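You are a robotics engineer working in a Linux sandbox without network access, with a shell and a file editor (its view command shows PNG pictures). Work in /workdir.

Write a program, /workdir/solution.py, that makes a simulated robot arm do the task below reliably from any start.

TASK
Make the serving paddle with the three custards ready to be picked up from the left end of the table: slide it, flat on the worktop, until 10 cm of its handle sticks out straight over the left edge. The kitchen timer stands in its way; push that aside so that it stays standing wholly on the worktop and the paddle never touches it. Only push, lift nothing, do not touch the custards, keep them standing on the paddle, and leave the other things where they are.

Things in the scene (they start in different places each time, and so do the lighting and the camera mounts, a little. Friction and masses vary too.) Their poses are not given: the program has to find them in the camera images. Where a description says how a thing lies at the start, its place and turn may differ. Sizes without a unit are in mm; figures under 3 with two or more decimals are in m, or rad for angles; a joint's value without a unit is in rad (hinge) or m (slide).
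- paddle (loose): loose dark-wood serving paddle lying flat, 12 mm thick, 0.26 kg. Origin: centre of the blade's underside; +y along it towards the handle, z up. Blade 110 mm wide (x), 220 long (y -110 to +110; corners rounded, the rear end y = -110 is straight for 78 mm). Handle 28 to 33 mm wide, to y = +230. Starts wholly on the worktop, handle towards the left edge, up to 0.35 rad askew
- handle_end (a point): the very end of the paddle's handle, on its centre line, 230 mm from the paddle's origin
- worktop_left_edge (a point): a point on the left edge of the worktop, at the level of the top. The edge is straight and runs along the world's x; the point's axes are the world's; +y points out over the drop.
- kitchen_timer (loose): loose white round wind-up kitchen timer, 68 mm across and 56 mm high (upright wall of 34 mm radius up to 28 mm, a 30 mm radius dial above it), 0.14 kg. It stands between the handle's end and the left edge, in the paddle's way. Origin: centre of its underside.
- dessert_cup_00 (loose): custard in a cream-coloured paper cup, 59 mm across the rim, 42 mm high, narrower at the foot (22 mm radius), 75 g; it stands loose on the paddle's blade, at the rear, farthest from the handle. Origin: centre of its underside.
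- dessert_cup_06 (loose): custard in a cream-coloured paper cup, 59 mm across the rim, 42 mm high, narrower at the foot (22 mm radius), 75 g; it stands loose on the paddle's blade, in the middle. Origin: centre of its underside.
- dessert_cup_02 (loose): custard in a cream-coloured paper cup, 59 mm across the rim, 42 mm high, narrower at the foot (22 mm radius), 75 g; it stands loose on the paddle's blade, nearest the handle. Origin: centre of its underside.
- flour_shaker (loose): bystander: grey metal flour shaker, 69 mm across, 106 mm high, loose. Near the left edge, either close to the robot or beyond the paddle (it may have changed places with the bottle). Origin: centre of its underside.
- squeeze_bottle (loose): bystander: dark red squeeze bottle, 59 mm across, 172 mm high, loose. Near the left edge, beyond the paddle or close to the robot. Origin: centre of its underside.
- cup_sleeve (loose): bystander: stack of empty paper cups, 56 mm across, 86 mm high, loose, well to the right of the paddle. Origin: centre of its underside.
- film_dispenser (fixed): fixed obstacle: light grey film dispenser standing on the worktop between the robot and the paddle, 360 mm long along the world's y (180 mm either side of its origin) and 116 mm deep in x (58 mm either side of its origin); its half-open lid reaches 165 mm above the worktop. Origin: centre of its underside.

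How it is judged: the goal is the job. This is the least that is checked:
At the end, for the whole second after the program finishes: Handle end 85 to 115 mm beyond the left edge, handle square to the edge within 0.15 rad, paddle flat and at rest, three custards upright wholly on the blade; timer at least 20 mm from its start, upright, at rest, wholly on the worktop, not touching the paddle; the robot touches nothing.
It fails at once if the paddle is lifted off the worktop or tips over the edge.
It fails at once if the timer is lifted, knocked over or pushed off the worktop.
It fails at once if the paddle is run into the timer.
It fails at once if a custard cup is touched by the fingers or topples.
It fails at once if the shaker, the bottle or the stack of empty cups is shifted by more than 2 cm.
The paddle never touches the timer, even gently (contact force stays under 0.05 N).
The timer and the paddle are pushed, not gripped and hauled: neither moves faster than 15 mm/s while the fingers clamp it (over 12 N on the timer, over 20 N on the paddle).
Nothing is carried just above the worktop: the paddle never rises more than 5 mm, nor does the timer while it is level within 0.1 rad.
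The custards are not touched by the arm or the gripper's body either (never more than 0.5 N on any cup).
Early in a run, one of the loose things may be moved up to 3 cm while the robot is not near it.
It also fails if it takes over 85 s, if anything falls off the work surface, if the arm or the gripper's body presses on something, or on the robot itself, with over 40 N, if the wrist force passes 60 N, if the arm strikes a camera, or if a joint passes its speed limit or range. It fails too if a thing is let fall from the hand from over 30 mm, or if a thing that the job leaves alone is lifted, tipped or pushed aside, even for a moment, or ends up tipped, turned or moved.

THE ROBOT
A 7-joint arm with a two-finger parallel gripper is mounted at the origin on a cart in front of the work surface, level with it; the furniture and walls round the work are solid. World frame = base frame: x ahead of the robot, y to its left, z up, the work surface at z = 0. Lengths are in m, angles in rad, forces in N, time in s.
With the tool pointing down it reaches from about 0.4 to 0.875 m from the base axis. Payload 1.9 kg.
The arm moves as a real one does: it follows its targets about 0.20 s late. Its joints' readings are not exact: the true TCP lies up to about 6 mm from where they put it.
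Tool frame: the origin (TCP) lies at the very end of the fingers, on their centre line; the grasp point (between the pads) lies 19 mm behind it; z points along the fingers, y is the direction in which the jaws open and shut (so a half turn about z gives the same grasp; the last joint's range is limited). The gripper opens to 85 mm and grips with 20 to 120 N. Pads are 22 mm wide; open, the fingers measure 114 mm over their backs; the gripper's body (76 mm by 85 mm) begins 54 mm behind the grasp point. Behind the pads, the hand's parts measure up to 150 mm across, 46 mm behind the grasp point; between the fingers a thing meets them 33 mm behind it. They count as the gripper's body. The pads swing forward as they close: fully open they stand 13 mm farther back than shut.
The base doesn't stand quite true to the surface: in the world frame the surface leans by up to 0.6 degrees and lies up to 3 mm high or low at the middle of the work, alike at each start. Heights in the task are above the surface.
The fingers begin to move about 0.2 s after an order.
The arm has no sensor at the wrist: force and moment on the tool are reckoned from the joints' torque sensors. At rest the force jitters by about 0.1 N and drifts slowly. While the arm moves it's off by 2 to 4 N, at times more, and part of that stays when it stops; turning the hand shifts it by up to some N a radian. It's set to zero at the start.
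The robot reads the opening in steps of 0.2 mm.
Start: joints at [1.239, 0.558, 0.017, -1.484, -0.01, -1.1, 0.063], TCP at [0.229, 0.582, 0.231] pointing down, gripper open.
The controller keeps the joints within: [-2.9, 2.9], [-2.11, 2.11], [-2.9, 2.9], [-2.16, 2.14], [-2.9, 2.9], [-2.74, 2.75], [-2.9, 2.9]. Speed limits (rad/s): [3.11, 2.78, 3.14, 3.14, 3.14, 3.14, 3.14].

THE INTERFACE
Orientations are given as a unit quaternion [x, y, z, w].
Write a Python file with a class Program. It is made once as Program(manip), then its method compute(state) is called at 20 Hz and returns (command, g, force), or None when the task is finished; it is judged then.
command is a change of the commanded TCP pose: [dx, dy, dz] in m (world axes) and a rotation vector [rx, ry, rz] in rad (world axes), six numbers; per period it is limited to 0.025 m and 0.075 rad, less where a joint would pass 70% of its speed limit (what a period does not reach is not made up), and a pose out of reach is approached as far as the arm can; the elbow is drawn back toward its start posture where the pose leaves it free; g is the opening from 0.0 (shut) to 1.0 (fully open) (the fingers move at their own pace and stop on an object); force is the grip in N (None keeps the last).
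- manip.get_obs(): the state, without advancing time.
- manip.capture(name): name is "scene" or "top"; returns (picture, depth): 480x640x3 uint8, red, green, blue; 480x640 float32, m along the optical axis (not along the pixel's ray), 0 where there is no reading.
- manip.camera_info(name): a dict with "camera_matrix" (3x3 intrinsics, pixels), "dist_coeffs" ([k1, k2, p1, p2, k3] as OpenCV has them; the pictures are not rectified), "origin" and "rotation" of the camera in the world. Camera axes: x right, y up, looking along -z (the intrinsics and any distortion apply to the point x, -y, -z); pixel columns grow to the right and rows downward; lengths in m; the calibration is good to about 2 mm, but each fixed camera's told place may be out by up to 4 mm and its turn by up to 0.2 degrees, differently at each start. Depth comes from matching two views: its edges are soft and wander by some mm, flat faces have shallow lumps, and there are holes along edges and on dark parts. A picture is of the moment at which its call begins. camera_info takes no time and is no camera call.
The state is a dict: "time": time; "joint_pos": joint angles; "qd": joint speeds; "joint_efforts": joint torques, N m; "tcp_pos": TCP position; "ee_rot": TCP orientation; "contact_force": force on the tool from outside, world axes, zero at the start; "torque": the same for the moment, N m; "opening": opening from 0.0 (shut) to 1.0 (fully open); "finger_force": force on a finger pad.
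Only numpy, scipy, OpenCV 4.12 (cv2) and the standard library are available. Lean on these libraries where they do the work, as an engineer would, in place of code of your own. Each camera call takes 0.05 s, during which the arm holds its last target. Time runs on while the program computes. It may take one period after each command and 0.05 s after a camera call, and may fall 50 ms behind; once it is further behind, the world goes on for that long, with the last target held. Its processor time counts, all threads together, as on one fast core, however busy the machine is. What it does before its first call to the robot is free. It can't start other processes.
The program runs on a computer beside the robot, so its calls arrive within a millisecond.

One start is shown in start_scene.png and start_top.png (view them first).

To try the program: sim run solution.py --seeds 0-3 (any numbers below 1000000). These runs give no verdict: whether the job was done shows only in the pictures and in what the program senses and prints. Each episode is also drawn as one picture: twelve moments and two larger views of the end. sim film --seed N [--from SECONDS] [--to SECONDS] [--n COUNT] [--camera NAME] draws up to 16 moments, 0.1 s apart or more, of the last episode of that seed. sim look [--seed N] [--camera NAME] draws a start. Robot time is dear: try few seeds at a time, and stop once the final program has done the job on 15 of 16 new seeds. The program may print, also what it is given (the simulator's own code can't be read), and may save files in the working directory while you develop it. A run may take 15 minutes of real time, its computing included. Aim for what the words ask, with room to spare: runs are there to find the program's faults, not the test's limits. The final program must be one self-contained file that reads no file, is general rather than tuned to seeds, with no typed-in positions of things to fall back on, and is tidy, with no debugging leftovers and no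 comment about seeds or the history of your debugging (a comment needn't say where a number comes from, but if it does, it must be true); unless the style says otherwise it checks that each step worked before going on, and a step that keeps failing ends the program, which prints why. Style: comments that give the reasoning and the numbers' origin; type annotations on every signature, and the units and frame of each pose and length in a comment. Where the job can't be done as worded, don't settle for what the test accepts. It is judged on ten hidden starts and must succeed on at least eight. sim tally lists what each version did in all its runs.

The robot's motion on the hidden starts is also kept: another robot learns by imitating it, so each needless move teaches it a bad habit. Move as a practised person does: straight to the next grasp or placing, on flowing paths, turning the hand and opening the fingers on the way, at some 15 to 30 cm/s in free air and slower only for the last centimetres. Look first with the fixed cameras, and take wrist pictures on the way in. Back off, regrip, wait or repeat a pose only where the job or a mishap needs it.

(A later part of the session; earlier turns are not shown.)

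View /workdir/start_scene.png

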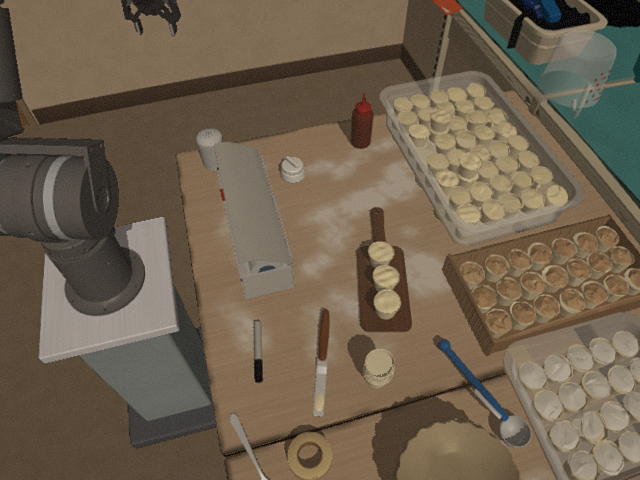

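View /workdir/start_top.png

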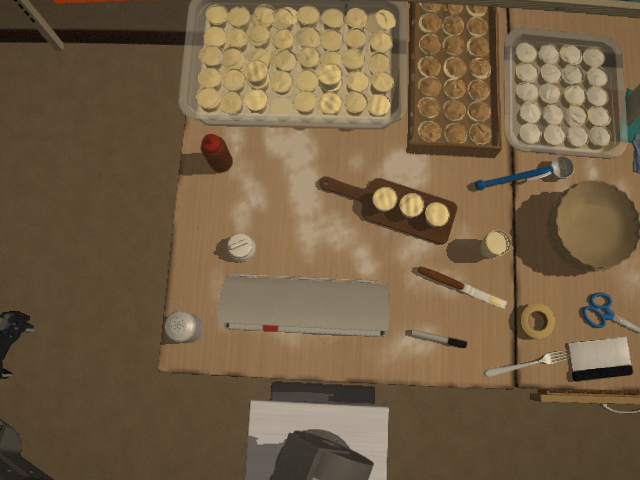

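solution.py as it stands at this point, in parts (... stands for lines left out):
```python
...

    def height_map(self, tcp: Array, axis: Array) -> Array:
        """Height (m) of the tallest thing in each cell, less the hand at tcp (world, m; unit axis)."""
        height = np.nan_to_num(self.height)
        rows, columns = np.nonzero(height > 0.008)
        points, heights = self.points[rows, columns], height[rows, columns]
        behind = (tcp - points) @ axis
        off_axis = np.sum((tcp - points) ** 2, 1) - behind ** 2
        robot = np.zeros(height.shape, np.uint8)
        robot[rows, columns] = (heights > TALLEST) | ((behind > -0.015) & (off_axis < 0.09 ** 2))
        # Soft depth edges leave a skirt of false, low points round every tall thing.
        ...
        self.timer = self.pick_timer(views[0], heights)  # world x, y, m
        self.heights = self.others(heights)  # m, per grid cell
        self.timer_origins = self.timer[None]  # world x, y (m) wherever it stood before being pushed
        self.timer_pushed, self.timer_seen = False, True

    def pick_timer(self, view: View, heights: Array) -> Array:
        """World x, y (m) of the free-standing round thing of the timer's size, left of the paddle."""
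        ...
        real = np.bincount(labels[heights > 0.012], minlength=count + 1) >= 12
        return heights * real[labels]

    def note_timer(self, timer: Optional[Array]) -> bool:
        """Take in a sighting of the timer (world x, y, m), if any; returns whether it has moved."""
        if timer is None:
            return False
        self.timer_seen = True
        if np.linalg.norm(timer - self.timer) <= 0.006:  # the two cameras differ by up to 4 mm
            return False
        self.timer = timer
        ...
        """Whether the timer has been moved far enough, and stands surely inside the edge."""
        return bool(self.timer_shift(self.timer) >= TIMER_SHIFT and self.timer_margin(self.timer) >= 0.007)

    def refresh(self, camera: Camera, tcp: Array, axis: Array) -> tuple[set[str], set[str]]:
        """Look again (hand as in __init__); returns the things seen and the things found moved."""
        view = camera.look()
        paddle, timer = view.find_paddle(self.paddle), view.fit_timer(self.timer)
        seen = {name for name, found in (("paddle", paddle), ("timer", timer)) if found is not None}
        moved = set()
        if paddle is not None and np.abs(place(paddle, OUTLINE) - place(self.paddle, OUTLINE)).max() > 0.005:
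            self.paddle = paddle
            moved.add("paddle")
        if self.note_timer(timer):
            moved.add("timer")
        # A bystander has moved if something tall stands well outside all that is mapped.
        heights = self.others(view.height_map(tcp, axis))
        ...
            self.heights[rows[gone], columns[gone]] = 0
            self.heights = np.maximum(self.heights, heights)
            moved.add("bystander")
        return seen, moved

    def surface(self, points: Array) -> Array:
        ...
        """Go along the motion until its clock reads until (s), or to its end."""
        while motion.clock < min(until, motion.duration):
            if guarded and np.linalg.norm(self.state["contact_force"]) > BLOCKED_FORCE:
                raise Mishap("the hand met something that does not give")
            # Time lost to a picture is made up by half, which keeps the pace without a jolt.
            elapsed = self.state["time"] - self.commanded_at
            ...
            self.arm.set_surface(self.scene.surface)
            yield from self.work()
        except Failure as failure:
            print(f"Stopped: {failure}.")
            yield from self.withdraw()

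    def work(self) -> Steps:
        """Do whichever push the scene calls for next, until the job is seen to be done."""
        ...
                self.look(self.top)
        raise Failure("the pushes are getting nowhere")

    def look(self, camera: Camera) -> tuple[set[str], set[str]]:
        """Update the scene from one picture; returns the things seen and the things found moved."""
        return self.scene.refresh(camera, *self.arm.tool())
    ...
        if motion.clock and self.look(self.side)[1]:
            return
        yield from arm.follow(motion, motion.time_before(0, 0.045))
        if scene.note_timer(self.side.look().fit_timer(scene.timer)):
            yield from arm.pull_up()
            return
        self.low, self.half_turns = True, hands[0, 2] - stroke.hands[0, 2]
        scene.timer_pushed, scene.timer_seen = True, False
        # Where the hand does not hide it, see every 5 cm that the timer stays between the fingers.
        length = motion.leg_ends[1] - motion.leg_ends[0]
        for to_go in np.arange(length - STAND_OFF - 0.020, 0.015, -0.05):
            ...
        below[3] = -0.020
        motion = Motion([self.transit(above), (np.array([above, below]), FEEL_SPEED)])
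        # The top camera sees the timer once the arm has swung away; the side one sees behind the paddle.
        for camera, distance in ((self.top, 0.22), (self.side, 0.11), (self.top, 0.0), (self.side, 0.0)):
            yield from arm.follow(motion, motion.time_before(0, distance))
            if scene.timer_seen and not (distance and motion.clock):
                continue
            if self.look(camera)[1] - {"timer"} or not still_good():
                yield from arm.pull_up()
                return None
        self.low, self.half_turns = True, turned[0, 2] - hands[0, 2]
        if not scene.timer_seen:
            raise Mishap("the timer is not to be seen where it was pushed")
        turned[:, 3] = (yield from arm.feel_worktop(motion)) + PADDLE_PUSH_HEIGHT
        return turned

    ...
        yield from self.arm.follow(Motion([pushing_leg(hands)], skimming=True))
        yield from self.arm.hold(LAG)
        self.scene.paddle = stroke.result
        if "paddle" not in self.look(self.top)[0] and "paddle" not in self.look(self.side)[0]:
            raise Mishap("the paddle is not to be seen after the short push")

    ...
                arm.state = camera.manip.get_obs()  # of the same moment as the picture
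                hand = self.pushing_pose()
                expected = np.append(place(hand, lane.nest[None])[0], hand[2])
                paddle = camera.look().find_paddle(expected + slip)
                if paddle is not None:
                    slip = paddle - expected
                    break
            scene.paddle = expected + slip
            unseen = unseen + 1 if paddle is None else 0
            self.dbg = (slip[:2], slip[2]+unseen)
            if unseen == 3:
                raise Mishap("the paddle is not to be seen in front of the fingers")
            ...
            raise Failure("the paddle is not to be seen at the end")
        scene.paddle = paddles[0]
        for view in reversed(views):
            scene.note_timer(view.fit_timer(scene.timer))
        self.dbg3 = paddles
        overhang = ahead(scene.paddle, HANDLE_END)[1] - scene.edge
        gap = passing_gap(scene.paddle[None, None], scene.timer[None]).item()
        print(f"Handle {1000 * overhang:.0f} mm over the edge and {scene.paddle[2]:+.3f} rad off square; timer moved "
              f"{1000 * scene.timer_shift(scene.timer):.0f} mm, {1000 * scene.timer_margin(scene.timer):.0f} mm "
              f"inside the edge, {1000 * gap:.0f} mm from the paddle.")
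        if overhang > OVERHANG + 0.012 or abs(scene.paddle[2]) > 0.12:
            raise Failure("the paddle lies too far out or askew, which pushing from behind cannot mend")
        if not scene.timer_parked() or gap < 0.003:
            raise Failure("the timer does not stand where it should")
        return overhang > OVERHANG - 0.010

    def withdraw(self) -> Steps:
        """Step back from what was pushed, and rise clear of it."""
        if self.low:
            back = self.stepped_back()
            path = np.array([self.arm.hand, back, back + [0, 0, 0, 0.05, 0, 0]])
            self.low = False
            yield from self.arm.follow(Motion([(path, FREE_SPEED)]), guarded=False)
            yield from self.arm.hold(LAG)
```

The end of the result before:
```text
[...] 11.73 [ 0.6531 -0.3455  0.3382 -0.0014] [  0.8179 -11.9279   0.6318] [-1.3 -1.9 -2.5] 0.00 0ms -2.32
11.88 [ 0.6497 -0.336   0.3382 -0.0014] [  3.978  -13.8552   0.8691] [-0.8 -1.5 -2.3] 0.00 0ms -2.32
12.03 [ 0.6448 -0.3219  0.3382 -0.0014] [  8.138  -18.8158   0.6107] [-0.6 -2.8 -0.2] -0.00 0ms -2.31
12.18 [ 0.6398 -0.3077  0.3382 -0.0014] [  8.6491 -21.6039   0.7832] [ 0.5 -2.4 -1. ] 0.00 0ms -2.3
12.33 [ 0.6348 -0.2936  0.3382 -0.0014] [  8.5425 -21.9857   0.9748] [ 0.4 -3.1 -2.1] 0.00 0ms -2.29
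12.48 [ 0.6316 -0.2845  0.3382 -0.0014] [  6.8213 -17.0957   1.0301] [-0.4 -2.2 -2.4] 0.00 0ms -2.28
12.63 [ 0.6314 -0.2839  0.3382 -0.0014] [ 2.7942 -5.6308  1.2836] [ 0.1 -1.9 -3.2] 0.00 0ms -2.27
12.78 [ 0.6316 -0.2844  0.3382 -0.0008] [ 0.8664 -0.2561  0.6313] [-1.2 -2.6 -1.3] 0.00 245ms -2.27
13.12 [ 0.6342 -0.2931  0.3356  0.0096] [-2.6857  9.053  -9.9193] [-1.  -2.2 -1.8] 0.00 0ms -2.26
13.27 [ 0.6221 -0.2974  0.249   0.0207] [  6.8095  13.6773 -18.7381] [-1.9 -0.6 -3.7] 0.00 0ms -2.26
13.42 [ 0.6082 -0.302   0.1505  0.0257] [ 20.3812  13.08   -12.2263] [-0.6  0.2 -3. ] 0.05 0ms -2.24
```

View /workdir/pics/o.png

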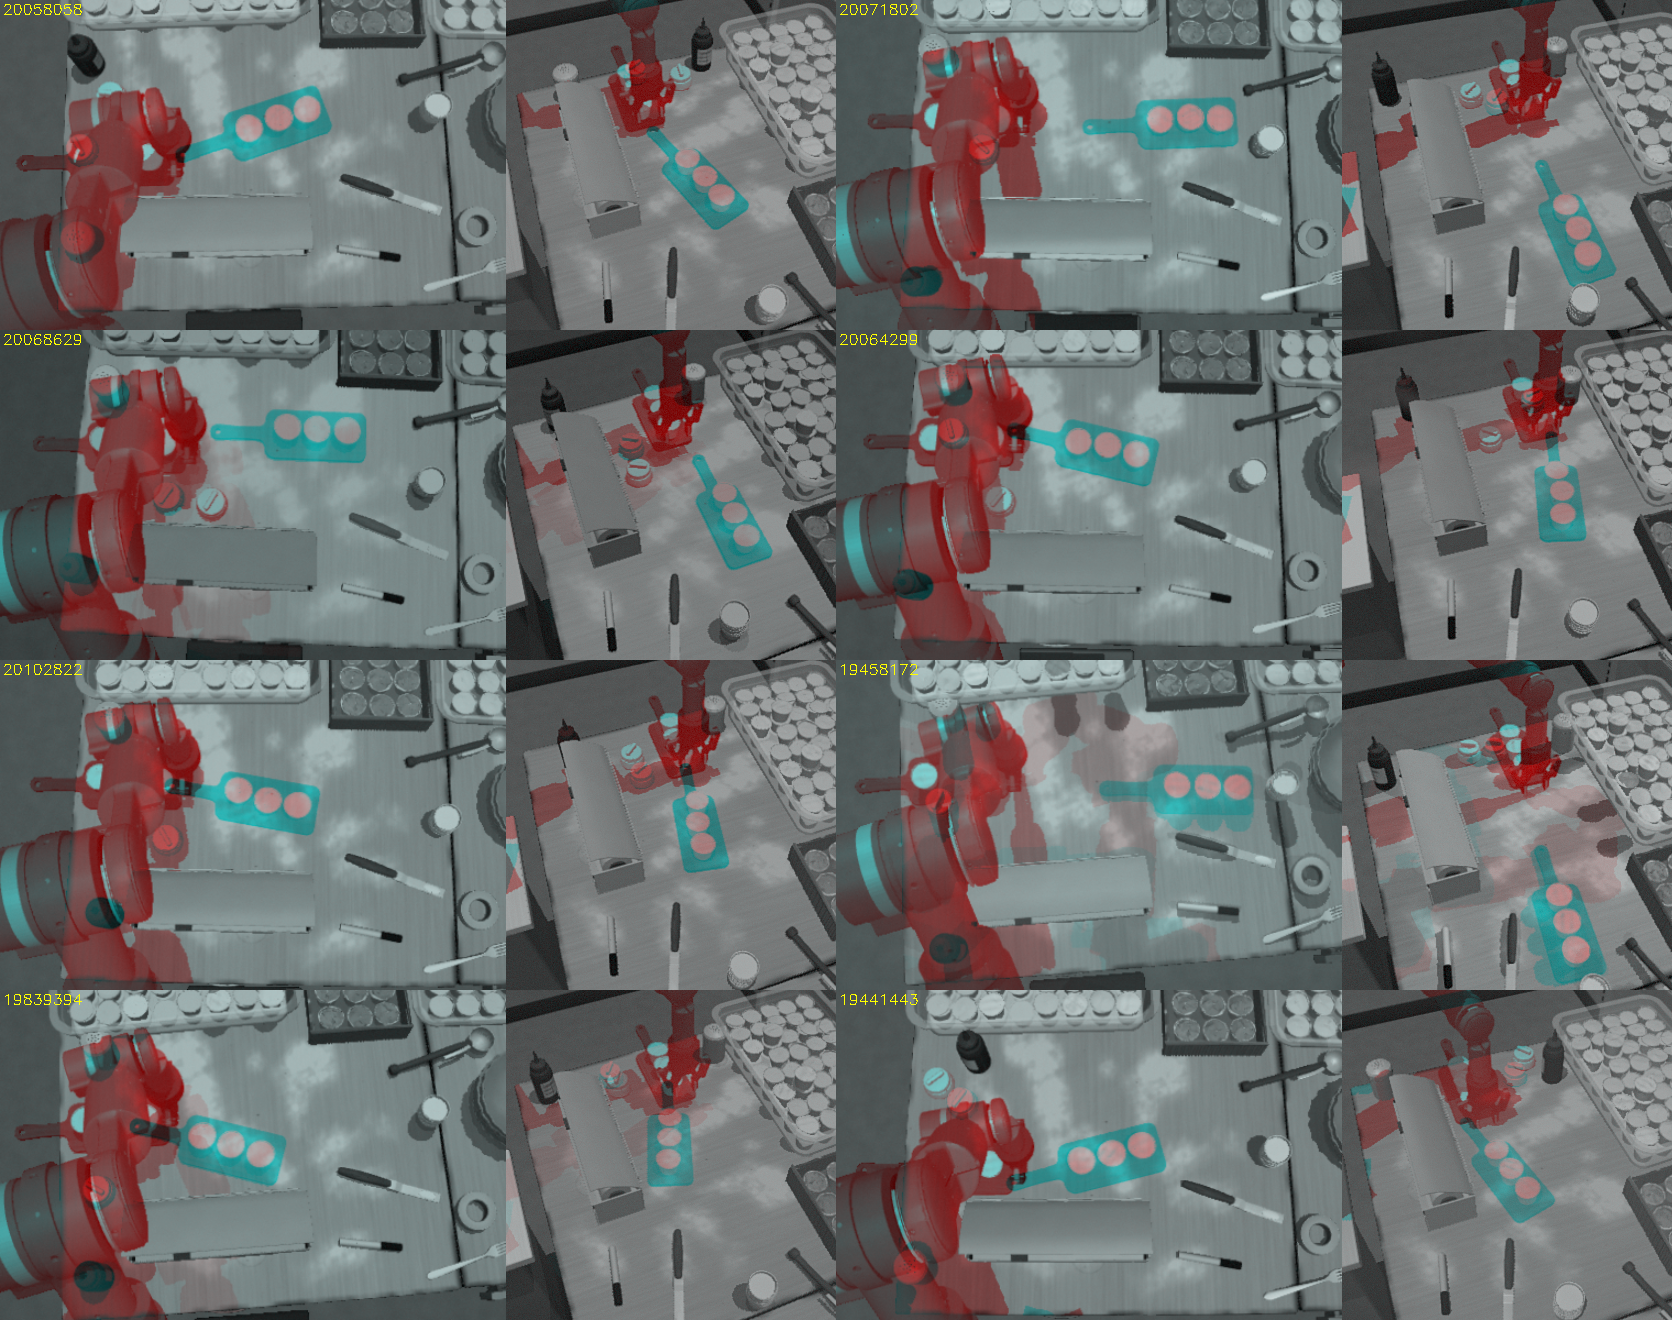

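```bash
cd /workdir; python3 - <<'E'
import re
s=open('solution.py').read()
def rep(a,b):
    global s
    assert s.count(a)==1,(a,s.count(a))
    s=s.replace(a,b)
rep('''        height = np.nan_to_num(self.height)
        rows, columns = np.nonzero(height > 0.008)
''','''        height = np.nan_to_num(self.height)
        # Thin utensils hardly show in the depth, but do by a colour unlike wood and flour.
        coloured = (self.redness > self.camera.wood + 0.2) | (self.redness < self.camera.wood - 0.7)
        height[coloured & (height > 0.002) & (height < 0.015)] = 0.015
        rows, columns = np.nonzero(height > 0.008)
''')
rep('''        paddle, timer = view.find_paddle(self.paddle), view.fit_timer(self.timer)
        seen = {name for name, found in (("paddle", paddle), ("timer", timer)) if found is not None}
        moved = set()
''','''        paddle, moved = view.find_paddle(self.paddle), set()
''')
rep("        if self.note_timer(timer):\n","        if self.watch_timer(view):\n")
rep("return seen, moved","return paddle is not None, moved")
rep('''tuple[set[str], set[str]]:
        """Look again (hand as in __init__); returns the things seen and the things found moved."""''','''tuple[bool, set[str]]:
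        """Look again (hand as in __init__); returns whether the paddle shows, and what has moved."""''')
rep('''tuple[set[str], set[str]]:
        """Update the scene from one picture; returns the things seen and the things found moved."""''','''tuple[bool, set[str]]:
        """Update the scene from one picture; returns whether the paddle shows, and what has moved."""''')
rep('''if "paddle" not in self.look(self.top)[0] and "paddle" not in self.look(self.side)[0]:''','''if not (self.look(self.side)[0] or self.look(self.top)[0]):''')
rep('''    def note_timer(self, timer: Optional[Array]) -> bool:
        """Take in a sighting of the timer (world x, y, m), if any; returns whether it has moved."""
        if timer is None:
            return False
        self.timer_seen = True
''','''    def watch_timer(self, view: View) -> bool:
        """Look for the timer where it should be, then back along its push; returns whether it has moved."""
        sightings = (view.fit_timer(guess) for guess in [self.timer, *self.timer_trail])
        timer = next((spot for spot in sightings if spot is not None), None)
        if timer is None:
            return False
        self.timer_trail = []
''')
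rep("        self.timer_pushed, self.timer_seen = False, True\n","        self.timer_pushed = False\n        self.timer_trail: list[Array] = []  # world x, y (m) along its last push, until it is seen again\n")
rep("scene.note_timer(self.side.look().fit_timer(scene.timer))","scene.watch_timer(self.side.look())")
rep("scene.note_timer(view.fit_timer(scene.timer))","scene.watch_timer(view)")
rep("        scene.timer_pushed, scene.timer_seen = True, False\n","        scene.timer_pushed = True\n        scene.timer_trail = list(ahead(stroke.hands[1:-2:7, :3], TIMER_NEST)[::-1, :2])\n")
rep('''        for camera, distance in ((self.top, 0.22), (self.side, 0.11), (self.top, 0.0), (self.side, 0.0)):
            yield from arm.follow(motion, motion.time_before(0, distance))
            if scene.timer_seen and not (distance and motion.clock):
                continue
            if self.look(camera)[1] - {"timer"} or not still_good():
''','''        for camera, distance in ((self.top, 0.22), (self.side, 0.11)):
            yield from arm.follow(motion, motion.time_before(0, distance))
            if motion.clock and (self.look(camera)[1] - {"timer"} or not still_good()):
''')
rep('''        if not scene.timer_seen:
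            raise Mishap("the timer is not to be seen where it was pushed")
''','''        yield from arm.follow(motion, motion.time_before(0, 0))
        # Behind the dispenser and the elbow the timer may not show at all. It is then out of
        # the way, or it would have shown along its trail; the long push goes on looking for it.
        if scene.timer_trail and scene.watch_timer(self.top.look()) and not still_good():
            return None
''')
rep('''                paddle = camera.look().find_paddle(expected + slip)
''','''                view = camera.look()
                paddle = view.find_paddle(expected + slip)
''')
rep('''            scene.paddle = expected + slip
''','''            scene.paddle = expected + slip
            scene.watch_timer(view)
''')
rep('''mm from the paddle.")
''','''mm from the paddle.")
        if scene.timer_trail:
            print("The timer is hidden from both cameras; its place is reckoned from the push.")
''')
rep('''                raise Mishap("the hand met''','''                yield self.command(self.measured())
                raise Mishap("the hand met''')
i=s.index("    def withdraw")
s=s[:i]+'''    def withdraw(self) -> Steps:
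        """Step back from what was pushed, if anything, and rise 5 cm."""
        back = self.stepped_back() if self.low else self.arm.hand
        path = np.array([self.arm.hand, back, back + [0, 0, 0, 0.05, 0, 0]])
        self.low = False
        yield from self.arm.follow(Motion([(path, FREE_SPEED)]), guarded=False)
        yield from self.arm.hold(LAG)
'''
rep('''            print(f"Stopped: {failure}.")
            yield from self.withdraw()''','''            print(f"Stopped: {failure}.")
            if self.low:
                yield from self.withdraw()''')
open('solution.py','w').write(s)
E
python3 dev/v6.py | grep -c trav; cat solution.py
```

View /workdir/pics/o.png

```text
32
"""Push the kitchen timer aside, then slide the paddle until its handle overhangs the left edge.

Lengths are in m and angles in rad, in the world (base) frame unless a comment says otherwise.
  pose       (x, y, turn): turn is about world z; at turn 0 the body's +y is the world's +y.
  hand pose  (x, y, turn, height, lean, opening): the TCP, its height taken above the worktop.
             The jaws open along the pose's x and push along its y; lean tips the wrist
             towards its +x; opening is the gap between the pads.
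"""
from __future__ import annotations

import itertools
from dataclasses import dataclass
from typing import Any, Callable, Generator, Optional

import cv2
import numpy as np
from scipy import integrate, ndimage
from scipy.spatial.transform import Rotation

cv2.setNumThreads(1)  # the time of all threads is counted together

Array = np.ndarray
Command = tuple[Array, float, float]  # pose change, opening 0..1, grip in N
Steps = Generator[Command, None, Any]
Leg = tuple[Array, float | Array]  # hand poses (n, 6) and their speed limits, m/s

# ---- Sizes from the task, m -------------------------------------------------
BLADE_HALF_WIDTH, BLADE_HALF_LENGTH, PADDLE_THICKNESS = 0.055, 0.110, 0.012
CORNER_RADIUS = 0.016  # (110 mm wide - 78 mm straight) / 2
NECK_HALF_WIDTH, TIP_RADIUS, HANDLE_END = 0.014, 0.0165, 0.230
CUP_TOP, CUP_RADIUS = 0.054, 0.0295  # rim above the worktop: paddle + 42 mm
TIMER_RADIUS, TIMER_WALL, DIAL_RADIUS, TIMER_HEIGHT = 0.034, 0.028, 0.030, 0.056
DIAL_TOP = 0.038  # the dial's rim, below its grip bar; fitted to pictures
OVERHANG = 0.100
TIMER_SHIFT = 0.027  # the 20 mm asked for, and 7 mm for the error of seeing it
TALLEST = 0.190  # above the bottle (172 mm) there is only the robot
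FULL_OPENING, PAD_HALF_WIDTH = 0.085, 0.011

# ---- How the pushes are made, m ---------------------------------------------
# Both things are pushed with the sides of two parted fingers, which steers them.
PADDLE_OPENING = 0.050  # both pads stay on the 78 mm straight end if 10 mm off centre
TIMER_OPENING = 0.044  # the round wall nests between the pads, 40 degrees to either side
TIMER_NEST = PAD_HALF_WIDTH + np.sqrt(TIMER_RADIUS ** 2 - (TIMER_OPENING / 2) ** 2)  # TCP to centre
PADDLE_NEST = PAD_HALF_WIDTH + BLADE_HALF_LENGTH  # TCP to the paddle's origin
STAND_OFF = 0.014  # gap on coming down; the cameras and the arm together err by up to 10 mm
TIMER_PUSH_HEIGHT = 0.010  # TCP; on the 28 mm wall, and clear of the worktop, despite those errors
PADDLE_PUSH_HEIGHT = 0.003  # fingertips above the worktop, once they have felt it
# A paddle pushed from behind turns about an "axle" c^2 / d ahead of its centre of
# friction (c: 75 to 120 mm, the spread of its support; d: 120 mm back to the
# fingers). Steering about that point keeps the load even on the two fingers.
AXLES = (0.070, 0.025)  # the nearer one swings the hand less, for tight places
FRICTION_CENTRE = 0.010  # ahead of the paddle's origin, from the handle's share of the weight
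TURN_RATES = (1.0, 1.6, 2.3, 3.0, 3.8)  # rad/m
OFFSETS = (0.0, -0.008, 0.008)  # the hand's place across the rear end; off centre only in tight places

# ---- Motion -----------------------------------------------------------------
FREE_SPEED, PUSH_SPEED, MEET_SPEED, FEEL_SPEED = 0.28, 0.10, 0.04, 0.009  # m/s
TURN_SPEED = 1.1  # rad/s; the controller allows 1.5
ACCELERATION = 0.6  # m/s^2; far below the 3 m/s^2 or so at which a cup would slide
PERIOD, LAG = 0.05, 0.20  # s
TOUCH_FORCE, BLOCKED_FORCE = 4.5, 40.0  # N; the reading is off by up to 4 N in motion
ATTEMPTS = 3

# The mapped area (world x, y in m) covers the arm's reach in front of the base.
AREA_LOW, AREA_HIGH, CELL = np.array([0.10, -0.60]), np.array([0.95, 0.70]), 0.002
GRID_SHAPE = tuple(np.round((AREA_HIGH - AREA_LOW) / CELL).astype(int))


class Failure(Exception):
    """The job cannot go on; the text says why."""


class Mishap(Exception):
    """A step went wrong in a way that another try may mend; the text says how."""


# ---- Plane geometry ---------------------------------------------------------
def place(pose: Array, points: Array) -> Array:
    """Points (n, 2) of a body frame in the world, for poses (..., 3) -> (..., n, 2); m."""
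    cos, sin = np.cos(pose[..., 2:3]), np.sin(pose[..., 2:3])
    return np.stack([pose[..., 0:1] + cos * points[:, 0] - sin * points[:, 1],
                     pose[..., 1:2] + sin * points[:, 0] + cos * points[:, 1]], -1)


def into_frame(pose: Array, points: Array) -> Array:
    """World points (..., 2) in the body frames of poses (..., 3), broadcast together; m."""
    cos, sin = np.cos(pose[..., 2]), np.sin(pose[..., 2])
    dx, dy = points[..., 0] - pose[..., 0], points[..., 1] - pose[..., 1]
    return np.stack([cos * dx + sin * dy, cos * dy - sin * dx], -1)


def ahead(pose: Array, distance: float | Array) -> Array:
    """Poses (..., 3) moved by distance (m) along their own +y."""
    turn = pose[..., 2]
    x, y = pose[..., 0] - distance * np.sin(turn), pose[..., 1] + distance * np.cos(turn)
    return np.stack(np.broadcast_arrays(x, y, turn), -1)


def box_distance(points: Array, half_x: float, half_y: float, radius: float) -> Array:
    """Signed distance (m) of points (..., 2) from a centred box with rounded corners."""
    x, y = np.abs(points[..., 0]) - half_x + radius, np.abs(points[..., 1]) - half_y + radius
    return np.hypot(np.maximum(x, 0), np.maximum(y, 0)) + np.minimum(np.maximum(x, y), 0) - radius


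def paddle_distance(points: Array) -> Array:
    """Signed distance (m) of paddle-frame points (..., 2) from the paddle's outline."""
    blade = box_distance(points, BLADE_HALF_WIDTH, BLADE_HALF_LENGTH, CORNER_RADIUS)
    handle = box_distance(points - [0, HANDLE_END / 2], TIP_RADIUS, HANDLE_END / 2, TIP_RADIUS)
    return np.minimum(blade, handle)


def paddle_outline() -> tuple[Array, Array]:
    """Points (m) on the outline and their outward normals, in the paddle's frame."""
    def line(start: tuple[float, float], end: tuple[float, float], count: int) -> Array:
        dx, dy = np.subtract(end, start)
        normal = np.array([dy, -dx]) / np.hypot(dx, dy)
        return np.hstack([np.linspace(start, end, count), np.tile(normal, (count, 1))])

    def arc(centre: tuple[float, float], radius: float, degrees: tuple[float, ...]) -> Array:
        normals = np.column_stack([np.cos(np.radians(degrees)), np.sin(np.radians(degrees))])
        return np.hstack([centre + radius * normals, normals])

    x, y = BLADE_HALF_WIDTH - CORNER_RADIUS, BLADE_HALF_LENGTH - CORNER_RADIUS
    tip = HANDLE_END - TIP_RADIUS
    # The fillets where the handle meets the blade are of unknown size and left out.
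    half = np.vstack([
        line((0.003, -BLADE_HALF_LENGTH), (x, -BLADE_HALF_LENGTH), 7),
        arc((x, -y), CORNER_RADIUS, (-60, -30)),
        line((BLADE_HALF_WIDTH, -y), (BLADE_HALF_WIDTH, y), 20),
        arc((x, y), CORNER_RADIUS, (25, 50, 70, 90)),
        line((NECK_HALF_WIDTH, BLADE_HALF_LENGTH + 0.025), (TIP_RADIUS, tip), 12),
        arc((0, tip), TIP_RADIUS, (25, 45, 60, 72, 84))])
    both = np.vstack([half, half * [-1, 1, -1, 1]])
    return both[:, :2], both[:, 2:]


OUTLINE, OUTLINE_NORMALS = paddle_outline()


def cell_centres(rows: Array, columns: Array) -> Array:
    """World points (..., 2) in m at the middle of grid cells."""
    return AREA_LOW + (np.stack([rows, columns], -1) + 0.5) * CELL


def to_cells(points: Array) -> tuple[Array, Array]:
    """Grid rows and columns of world points (..., 2) in m, held within the grid."""
    cells = ((points - AREA_LOW) / CELL).astype(np.int32)
    return np.clip(cells[..., 0], 0, GRID_SHAPE[0] - 1), np.clip(cells[..., 1], 0, GRID_SHAPE[1] - 1)


# ---- Seeing -----------------------------------------------------------------
class Camera:
    """A fixed camera, with the worktop's plane as this camera sees it."""

    def __init__(self, manip: Any, name: str) -> None:
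        info = manip.camera_info(name)
        self.manip, self.name = manip, name
        self.matrix = np.asarray(info["camera_matrix"], float)
        self.distortion = np.asarray(info["dist_coeffs"], float)
        self.origin = np.array(info["origin"], float)  # world, m
        # OpenCV's camera axes are x, -y, -z of the told ones.
        self.to_world = Rotation.from_quat(info["rotation"]).as_matrix() * [1, -1, -1]
        pixels = np.mgrid[:640, :480].T.reshape(-1, 1, 2).astype(np.float32)
        flat = cv2.undistortPoints(pixels, self.matrix, self.distortion).reshape(480, 640, 2)
        self.rays = (np.dstack([flat, np.ones((480, 640))]) @ self.to_world.T).astype(np.float32)
        self.plane = np.zeros(3)  # worktop z = plane . (x, y, 1); world, m
        self.wood = 0.0  # redness of the bare worktop

    def surface(self, points: Array) -> Array:
        """World z (m) of the worktop under world points (..., 2 or 3)."""
        return points[..., 0] * self.plane[0] + points[..., 1] * self.plane[1] + self.plane[2]

    def pixels(self, points: Array, height: float | Array) -> Array:
        """Pixels (..., 2) of world points (..., 2) that lie height above the worktop; m."""
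        world = np.concatenate([points, (self.surface(points) + height)[..., None]], -1)
        local = (world - self.origin) @ self.to_world
        x, y = local[..., 0] / local[..., 2], local[..., 1] / local[..., 2]
        # OpenCV's lens model, written out: cv2.projectPoints also works out a
        # Jacobian per point, which is too slow for whole maps.
        k1, k2, p1, p2, k3 = self.distortion
        r2 = x * x + y * y
        radial = 1 + r2 * (k1 + r2 * (k2 + r2 * k3))
        bent = np.stack([x * radial + 2 * p1 * x * y + p2 * (r2 + 2 * x * x),
                         y * radial + 2 * p2 * x * y + p1 * (r2 + 2 * y * y)], -1)
        return (bent * self.matrix.diagonal()[:2] + self.matrix[:2, 2]).astype(np.float32)

    def look(self) -> View:
        return View(self, *self.manip.capture(self.name))

    def first_look(self) -> View:
        """Take a picture and learn the worktop's plane and colour from it."""
        picture, depth = self.manip.capture(self.name)
        view = View(self, picture, depth)
        points, redness = view.points[::4, ::4], view.redness[::4, ::4]
        mapped = np.all((points[..., :2] > AREA_LOW) & (points[..., :2] < AREA_HIGH), -1)
        points, redness = points[mapped], redness[mapped]
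        for band in (0.020, 0.008, 0.004):  # m; narrowing it sheds what lies on the worktop
            on_top = np.abs(points[:, 2] - self.surface(points)) < band
            if on_top.sum() < 500:
                raise Failure(f"the {self.name} camera does not show the worktop")
            terms = np.column_stack([points[on_top, :2], np.ones(on_top.sum())])
            self.plane = np.linalg.lstsq(terms, points[on_top, 2], rcond=None)[0]
        self.wood = float(np.median(redness[on_top]))
        # The worktop is within 3 mm of z = 0 at its middle, yet reads up to 11 mm
        # off: the rest is an error of the depth's scale, and is taken out.
        level = np.mean(self.surface(points[on_top]))
        scale = self.origin[2] / (self.origin[2] - level)
        self.rays *= np.float32(scale)
        self.plane[2] += (scale - 1) * (self.surface(self.origin) - self.origin[2])
        return View(self, picture, depth)


class View:
    """One picture, and the things that can be found in it."""

    def __init__(self, camera: Camera, picture: Array, depth: Array) -> None:
        self.camera = camera
        colour = picture.astype(np.float32) + 4  # the offset calms the noise of dark pixels
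        # log(red / green) is much the same in light and shadow. The paddle is
        # 0.2 to 0.45 redder than the worktop; flour, cups and floor are less red.
        self.redness = np.log(colour[..., 0] / colour[..., 1])
        self.green = colour[..., 1]
        depth = np.where(depth > 0, depth, np.float32(np.nan))
        self.points = camera.rays * depth[..., None] + camera.origin.astype(np.float32)  # world, m
        self.height = (self.points[..., 2] - camera.surface(self.points)).astype(np.float32)  # m

    def sample(self, image: Array, points: Array, height: float | Array) -> Array:
        """The image's values at world points (a, b, 2) lying height above the worktop; m."""
        return cv2.remap(image, self.camera.pixels(points, height), None, cv2.INTER_LINEAR)

    def height_map(self, tcp: Array, axis: Array) -> Array:
        """Height (m) of the tallest thing in each cell, less the hand at tcp (world, m; unit axis)."""
        height = np.nan_to_num(self.height)
        # Thin utensils hardly show in the depth, but do by a colour unlike wood and flour.
        coloured = (self.redness > self.camera.wood + 0.2) | (self.redness < self.camera.wood - 0.7)
        height[coloured & (height > 0.002) & (height < 0.015)] = 0.015
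        rows, columns = np.nonzero(height > 0.008)
        points, heights = self.points[rows, columns], height[rows, columns]
        behind = (tcp - points) @ axis
        off_axis = np.sum((tcp - points) ** 2, 1) - behind ** 2
        robot = np.zeros(height.shape, np.uint8)
        robot[rows, columns] = (heights > TALLEST) | ((behind > -0.015) & (off_axis < 0.09 ** 2))
        # Soft depth edges leave a skirt of false, low points round every tall thing.
        wide = np.ones((11, 11), np.uint8)
        keep = (heights > 0.6 * cv2.dilate(height, wide)[rows, columns])
        keep &= cv2.dilate(robot, wide, iterations=2)[rows, columns] == 0
        keep &= np.all((points[:, :2] > AREA_LOW) & (points[:, :2] < AREA_HIGH), 1)
        grid = np.zeros(GRID_SHAPE, np.float32)
        np.maximum.at(grid, to_cells(points[keep, :2]), heights[keep])
        # Close the gaps between pixels, then drop lone stray readings.
        return cv2.medianBlur(cv2.morphologyEx(grid, cv2.MORPH_CLOSE, np.ones((3, 3), np.uint8)), 3)

    def search_paddle(self, centre: Array, span: Array, turns: Array) -> Array:
        """Coarse world pose of the paddle, within span (x, y) of centre (x, y); m, rad."""
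        step = 0.005
        size = np.array([0.150, 0.270])  # m; holds the paddle at any of the turns

        def grid(half: Array) -> Array:
            rows, columns = np.round(half / step).astype(int)
            return np.moveaxis(np.mgrid[-rows:rows + 1, -columns:columns + 1], 0, -1) * step

        window, patch = grid(span + size) + centre, grid(size)
        redness = self.sample(self.redness, window, PADDLE_THICKNESS / 2) - self.camera.wood
        red = np.clip(redness / 0.2, 0, 1)
        best_score, best = -np.inf, np.zeros(3)
        for turn in turns:
            distance = paddle_distance(into_frame(np.array([0, 0, turn]), patch))
            # Red inside (the cups hide the middle), not red in a band outside.
            template = np.select([distance < -0.020, distance < 0, distance < 0.015], [0, 1, -1])
            scores = cv2.matchTemplate(red, template.astype(np.float32), cv2.TM_CCORR)
< truncated lines 272-892 >
...""Break off a descent where the lagging hand has got to, or at 8 cm, which clears the timer."""
        hand = self.hand.copy()
        hand[3] = max(hand[3], min(self.measured()[3], 0.08))
        yield self.command(hand)

    def hold(self, seconds: float) -> Steps:
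        for _ in range(round(seconds / PERIOD)):
            yield self.command(self.hand)

    def follow(self, motion: Motion, until: float = np.inf, guarded: bool = True) -> Steps:
        """Go along the motion until its clock reads until (s), or to its end."""
        while motion.clock < min(until, motion.duration):
            if guarded and np.linalg.norm(self.state["contact_force"]) > BLOCKED_FORCE:
                yield self.command(self.measured())
                raise Mishap("the hand met something that does not give")
            # Time lost to a picture is made up by half, which keeps the pace without a jolt.
            elapsed = self.state["time"] - self.commanded_at
            motion.clock += np.clip(elapsed, PERIOD, 1.5 * PERIOD) if motion.clock else PERIOD
            hand = motion.pose()
            if motion.skimming:
                hand[3] += self.ease()
            yield self.command(hand)

    def feel_worktop(self, motion: Motion) -> Steps:
        """Go on down the motion until the fingertips touch, and lift off; returns the TCP's height (m) at the touch."""
        recent = [self.state["contact_force"][2]]
        while motion.clock < motion.duration:
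            yield from self.follow(motion, motion.clock + 1e-6)
            force = self.state["contact_force"][2]
            # Against the last moments' reading, since its zero drifts with the motion.
            if force - np.median(recent[-8:]) > TOUCH_FORCE:
                break
            recent.append(force)
        else:
            raise Mishap("the fingers did not find the worktop")
        floor, self.free_force = self.measured()[3], float(np.median(recent[-8:]))
        # Rubber tips that are moved on while they still touch dig in and stay down.
        lifted = self.hand.copy()
        lifted[3] = floor + 0.005
        for _ in range(10):
            yield self.command(lifted)
            if self.measured()[3] > floor + 0.0005:
                break
        return floor

    def ease(self) -> float:
        """Extra height (m) for fingertips that skim the worktop: up while they rub, slowly back after."""
        rubbing = self.state["contact_force"][2] - self.free_force > 6.0  # N; over the 4 N of error
        self.relief = float(np.clip(self.relief + (0.001 if rubbing else -0.0003), 0, 0.003))
        return self.relief


def pushing_leg(hands: Array) -> Leg:
    """A push through hand poses (n, 6): slow until the fingers have surely met the thing."""
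    run = np.append(0, np.cumsum(np.linalg.norm(np.diff(hands[:, :2], axis=0), axis=1)))
    return hands, np.where(run < STAND_OFF + 0.012, MEET_SPEED, PUSH_SPEED)


# ---- The job ------------------------------------------------------------------
class Program:
    def __init__(self, manip: Any) -> None:
        self.top, self.side = Camera(manip, "top"), Camera(manip, "scene")
        self.arm = Arm(manip.get_obs())
        self.low = False  # whether the fingers are down by a thing
        self.half_turns = 0.0  # rad by which the hand's turn then differs from the way it pushes
        self.steps = self.job()

    def compute(self, state: dict) -> Optional[Command]:
        self.arm.state = state
        return next(self.steps, None)

    def job(self) -> Steps:
        try:
            self.scene = Scene(self.top, self.side, *self.arm.tool())
            self.arm.set_surface(self.scene.surface)
            yield from self.work()
        except Failure as failure:
            print(f"Stopped: {failure}.")
            if self.low:
                yield from self.withdraw()

    def work(self) -> Steps:
        """Do whichever push the scene calls for next, until the job is seen to be done."""
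        scene, mishaps = self.scene, 0
        for _ in range(4 * ATTEMPTS):
            try:
                nudge = lane = None
                if scene.timer_parked():
                    room = scene.room()
                    nudge = plan_nudge(scene, room)
                    lane = choose_lane(scene, scene.paddle if nudge is None else nudge.result, room)
                if lane is None:
                    yield from self.push_timer(plan_timer(scene, self.arm.hand))
                elif nudge is not None:
                    yield from self.nudge_paddle(nudge)
                elif (yield from self.push_paddle(lane)):
                    return
            except Mishap as mishap:
                mishaps += 1
                if mishaps == ATTEMPTS:
                    raise Failure(f"{mishap}, and that was the last try") from mishap
                print(f"Trying again: {mishap}.")
                yield from self.withdraw()
                self.look(self.side)
                self.look(self.top)
        raise Failure("the pushes are getting nowhere")

    def look(self, camera: Camera) -> tuple[bool, set[str]]:
        """Update the scene from one picture; returns whether the paddle shows, and what has moved."""
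        return self.scene.refresh(camera, *self.arm.tool())

    def stepped_back(self) -> Array:
        """The present hand pose, drawn 1 cm back from the thing it pushes and 1 cm up."""
        back = ahead(np.array([0, 0, self.arm.hand[2] - self.half_turns]), -0.010)
        return self.arm.hand + np.append(back[:2], [0, 0.010, 0, 0])

    def pushing_pose(self) -> Array:
        """The hand's measured world pose (m, rad), its +y being the way it pushes."""
        return self.arm.measured()[:3] - [0, 0, self.half_turns]

    def transit(self, goal: Array) -> Leg:
        """The leg from where the hand is, stepping back first if it is low, down to the hand pose goal."""
        start = self.arm.hand
        leave = self.stepped_back() if self.low else start
        path = np.vstack([start, plan_transit(leave, goal, self.scene.room(self.scene.paddle, self.scene.timer))])
        self.low = False
        # The lagging arm cuts corners, so the last centimetres are slower.
        return path, np.minimum(FREE_SPEED, 0.05 + 2 * np.linalg.norm((path - goal)[:, [0, 1, 3]], axis=1))

    def push_timer(self, stroke: Stroke) -> Steps:
        """Come down behind the timer and push it, in one movement, unless a look calls for a new plan."""
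        scene, arm = self.scene, self.arm
        hands = nearest_equal(stroke.hands, arm.hand)
        motion = Motion([self.transit(hands[0]), pushing_leg(hands)])
        # Things may be moved until the hand is close: look at all of them on the way in,
        # and at the timer once more just before the fingers come down beside it and hide it.
        yield from arm.follow(motion, motion.time_before(0, 0.14))
        if motion.clock and self.look(self.side)[1]:
            return
        yield from arm.follow(motion, motion.time_before(0, 0.045))
        if scene.watch_timer(self.side.look()):
            yield from arm.pull_up()
            return
        self.low, self.half_turns = True, hands[0, 2] - stroke.hands[0, 2]
        scene.timer_pushed = True
        scene.timer_trail = list(ahead(stroke.hands[1:-2:7, :3], TIMER_NEST)[::-1, :2])
        # Where the hand does not hide it, see every 5 cm that the timer stays between the fingers.
        length = motion.leg_ends[1] - motion.leg_ends[0]
        for to_go in np.arange(length - STAND_OFF - 0.020, 0.015, -0.05):
            yield from arm.follow(motion, motion.time_before(1, to_go))
            nest = ahead(self.pushing_pose(), TIMER_NEST)
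            timer = self.side.look().fit_timer(nest[:2])
            scene.timer = nest[:2] if timer is None else timer
            self.dbg = (into_frame(nest, scene.timer), 9)
            if abs(into_frame(nest, scene.timer)[0]) > 0.8 * TIMER_OPENING / 2:
                raise Mishap("the timer is slipping off the fingers")
        yield from arm.follow(motion)
        yield from arm.hold(LAG / 2)
        scene.timer = stroke.result
        self.look(self.side)

    def come_down(self, hands: Array, still_good: Callable[[], bool]) -> Steps:
        """Bring the fingertips to the first of the hand poses (n, 6), just above the worktop.

        The paddle is only 12 mm thick and the TCP's height is some 6 mm unsure, so the
        worktop is felt for. Returns the poses at the height to push at, or None if the
        looks taken on the way call for a new plan.
        """
        scene, arm = self.scene, self.arm
        turned = nearest_equal(hands, arm.hand)
        above, below = turned[0].copy(), turned[0].copy()
        # Feel from 6 mm up. Parted pads end 3 mm short of the TCP; leaning lowers one corner.
        above[3] = 0.006 - 0.003 * above[5] / PADDLE_OPENING + 0.007 * abs(np.sin(above[4]))
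        below[3] = -0.020
        motion = Motion([self.transit(above), (np.array([above, below]), FEEL_SPEED)])
        # The top camera sees the timer once the arm has swung away; the side one sees behind the paddle.
        for camera, distance in ((self.top, 0.22), (self.side, 0.11)):
            yield from arm.follow(motion, motion.time_before(0, distance))
            if motion.clock and (self.look(camera)[1] - {"timer"} or not still_good()):
                yield from arm.pull_up()
                return None
        self.low, self.half_turns = True, turned[0, 2] - hands[0, 2]
        yield from arm.follow(motion, motion.time_before(0, 0))
        # Behind the dispenser and the elbow the timer may not show at all. It is then out of
        # the way, or it would have shown along its trail; the long push goes on looking for it.
        if scene.timer_trail and scene.watch_timer(self.top.look()) and not still_good():
            return None
        turned[:, 3] = (yield from arm.feel_worktop(motion)) + PADDLE_PUSH_HEIGHT
        return turned

    def nudge_paddle(self, stroke: Stroke) -> Steps:
        """Push the paddle a few centimetres by a rear corner, and see where that has left it."""
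        hands = yield from self.come_down(stroke.hands, self.scene.timer_parked)
        if hands is None:
            return
        yield from self.arm.follow(Motion([pushing_leg(hands)], skimming=True))
        yield from self.arm.hold(LAG)
        self.scene.paddle = stroke.result
        if not (self.look(self.side)[0] or self.look(self.top)[0]):
            raise Mishap("the paddle is not to be seen after the short push")

    def push_paddle(self, lane: Lane) -> Steps:
        """Steer the paddle along the lane; returns whether it is then seen to lie as it should."""
        scene, arm = self.scene, self.arm
        least_gap = min(lane.gap(scene.timer) - 0.004, 0.022)
        hands = yield from self.come_down(lane.hands, lambda: scene.timer_parked() and lane.gap(scene.timer) >= least_gap)
        if hands is None:
            return False
        motion = Motion([pushing_leg(hands)], skimming=True)
        # Watch the paddle about every 6 cm: it must stay on the fingers, and where it
        # sits on them says where to stop, whatever the arm's and the cameras' errors.
        first = max(motion.run[-1] - 2.5 * STAND_OFF, 0.025)
        slip, unseen = np.zeros(3), 0  # the paddle's pose less the expected one; world, m and rad
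        for to_go in np.linspace(0.025, first, 1 + round(first / 0.06))[::-1]:
            yield from arm.follow(motion, motion.time_before(0, to_go))
            # The elbow often hides it from above; but the edge was measured from there.
            for camera in (self.side, self.top) if to_go > 0.025 else (self.top, self.side):
                arm.state = camera.manip.get_obs()  # of the same moment as the picture
                hand = self.pushing_pose()
                expected = np.append(place(hand, lane.nest[None])[0], hand[2])
                view = camera.look()
                paddle = view.find_paddle(expected + slip)
                if paddle is not None:
                    slip = paddle - expected
                    break
            scene.paddle = expected + slip
            scene.watch_timer(view)
            unseen = unseen + 1 if paddle is None else 0
            self.dbg = (slip[:2], slip[2]+unseen)
            if unseen == 3:
                raise Mishap("the paddle is not to be seen in front of the fingers")
            if abs(slip[2]) > 0.08 or np.abs(slip[:2]).max() > 0.020:
                raise Mishap("the paddle has slewed off the fingers")
            to_come = np.vstack([expected, lane.poses[lane.poses[:, 1] > expected[1]]]) + slip
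            if passing_gap(to_come[None], scene.timer[None]).item() < 0.006:
                raise Mishap("the paddle is heading too near the timer")
            motion.lengthen(hands[-1, 1] - slip[1] - motion.poses[-1, 1])
        yield from arm.follow(motion)
        yield from arm.hold(LAG / 2)
        scene.paddle = lane.poses[-1] + slip * [1, 0, 1]
        yield from self.withdraw()
        return self.check()

    def check(self) -> bool:
        """Whether the job is done, by last pictures; False if the paddle has still some way to go."""
        scene = self.scene
        views = [self.top.look(), self.side.look()]  # the arm may hide either thing from one of them
        paddles = [pose for view in views if (pose := view.find_paddle(scene.paddle)) is not None]
        if not paddles:
            raise Failure("the paddle is not to be seen at the end")
        scene.paddle = paddles[0]
        for view in reversed(views):
            scene.watch_timer(view)
        self.dbg3 = paddles
        overhang = ahead(scene.paddle, HANDLE_END)[1] - scene.edge
        gap = passing_gap(scene.paddle[None, None], scene.timer[None]).item()
        print(f"Handle {1000 * overhang:.0f} mm over the edge and {scene.paddle[2]:+.3f} rad off square; timer moved "
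              f"{1000 * scene.timer_shift(scene.timer):.0f} mm, {1000 * scene.timer_margin(scene.timer):.0f} mm "
              f"inside the edge, {1000 * gap:.0f} mm from the paddle.")
        if scene.timer_trail:
            print("The timer is hidden from both cameras; its place is reckoned from the push.")
        if overhang > OVERHANG + 0.012 or abs(scene.paddle[2]) > 0.12:
            raise Failure("the paddle lies too far out or askew, which pushing from behind cannot mend")
        if not scene.timer_parked() or gap < 0.003:
            raise Failure("the timer does not stand where it should")
        return overhang > OVERHANG - 0.010

    def withdraw(self) -> Steps:
        """Step back from what was pushed, if anything, and rise 5 cm."""
        back = self.stepped_back() if self.low else self.arm.hand
        path = np.array([self.arm.hand, back, back + [0, 0, 0, 0.05, 0, 0]])
        self.low = False
        yield from self.arm.follow(Motion([(path, FREE_SPEED)]), guarded=False)
        yield from self.arm.hold(LAG)
```

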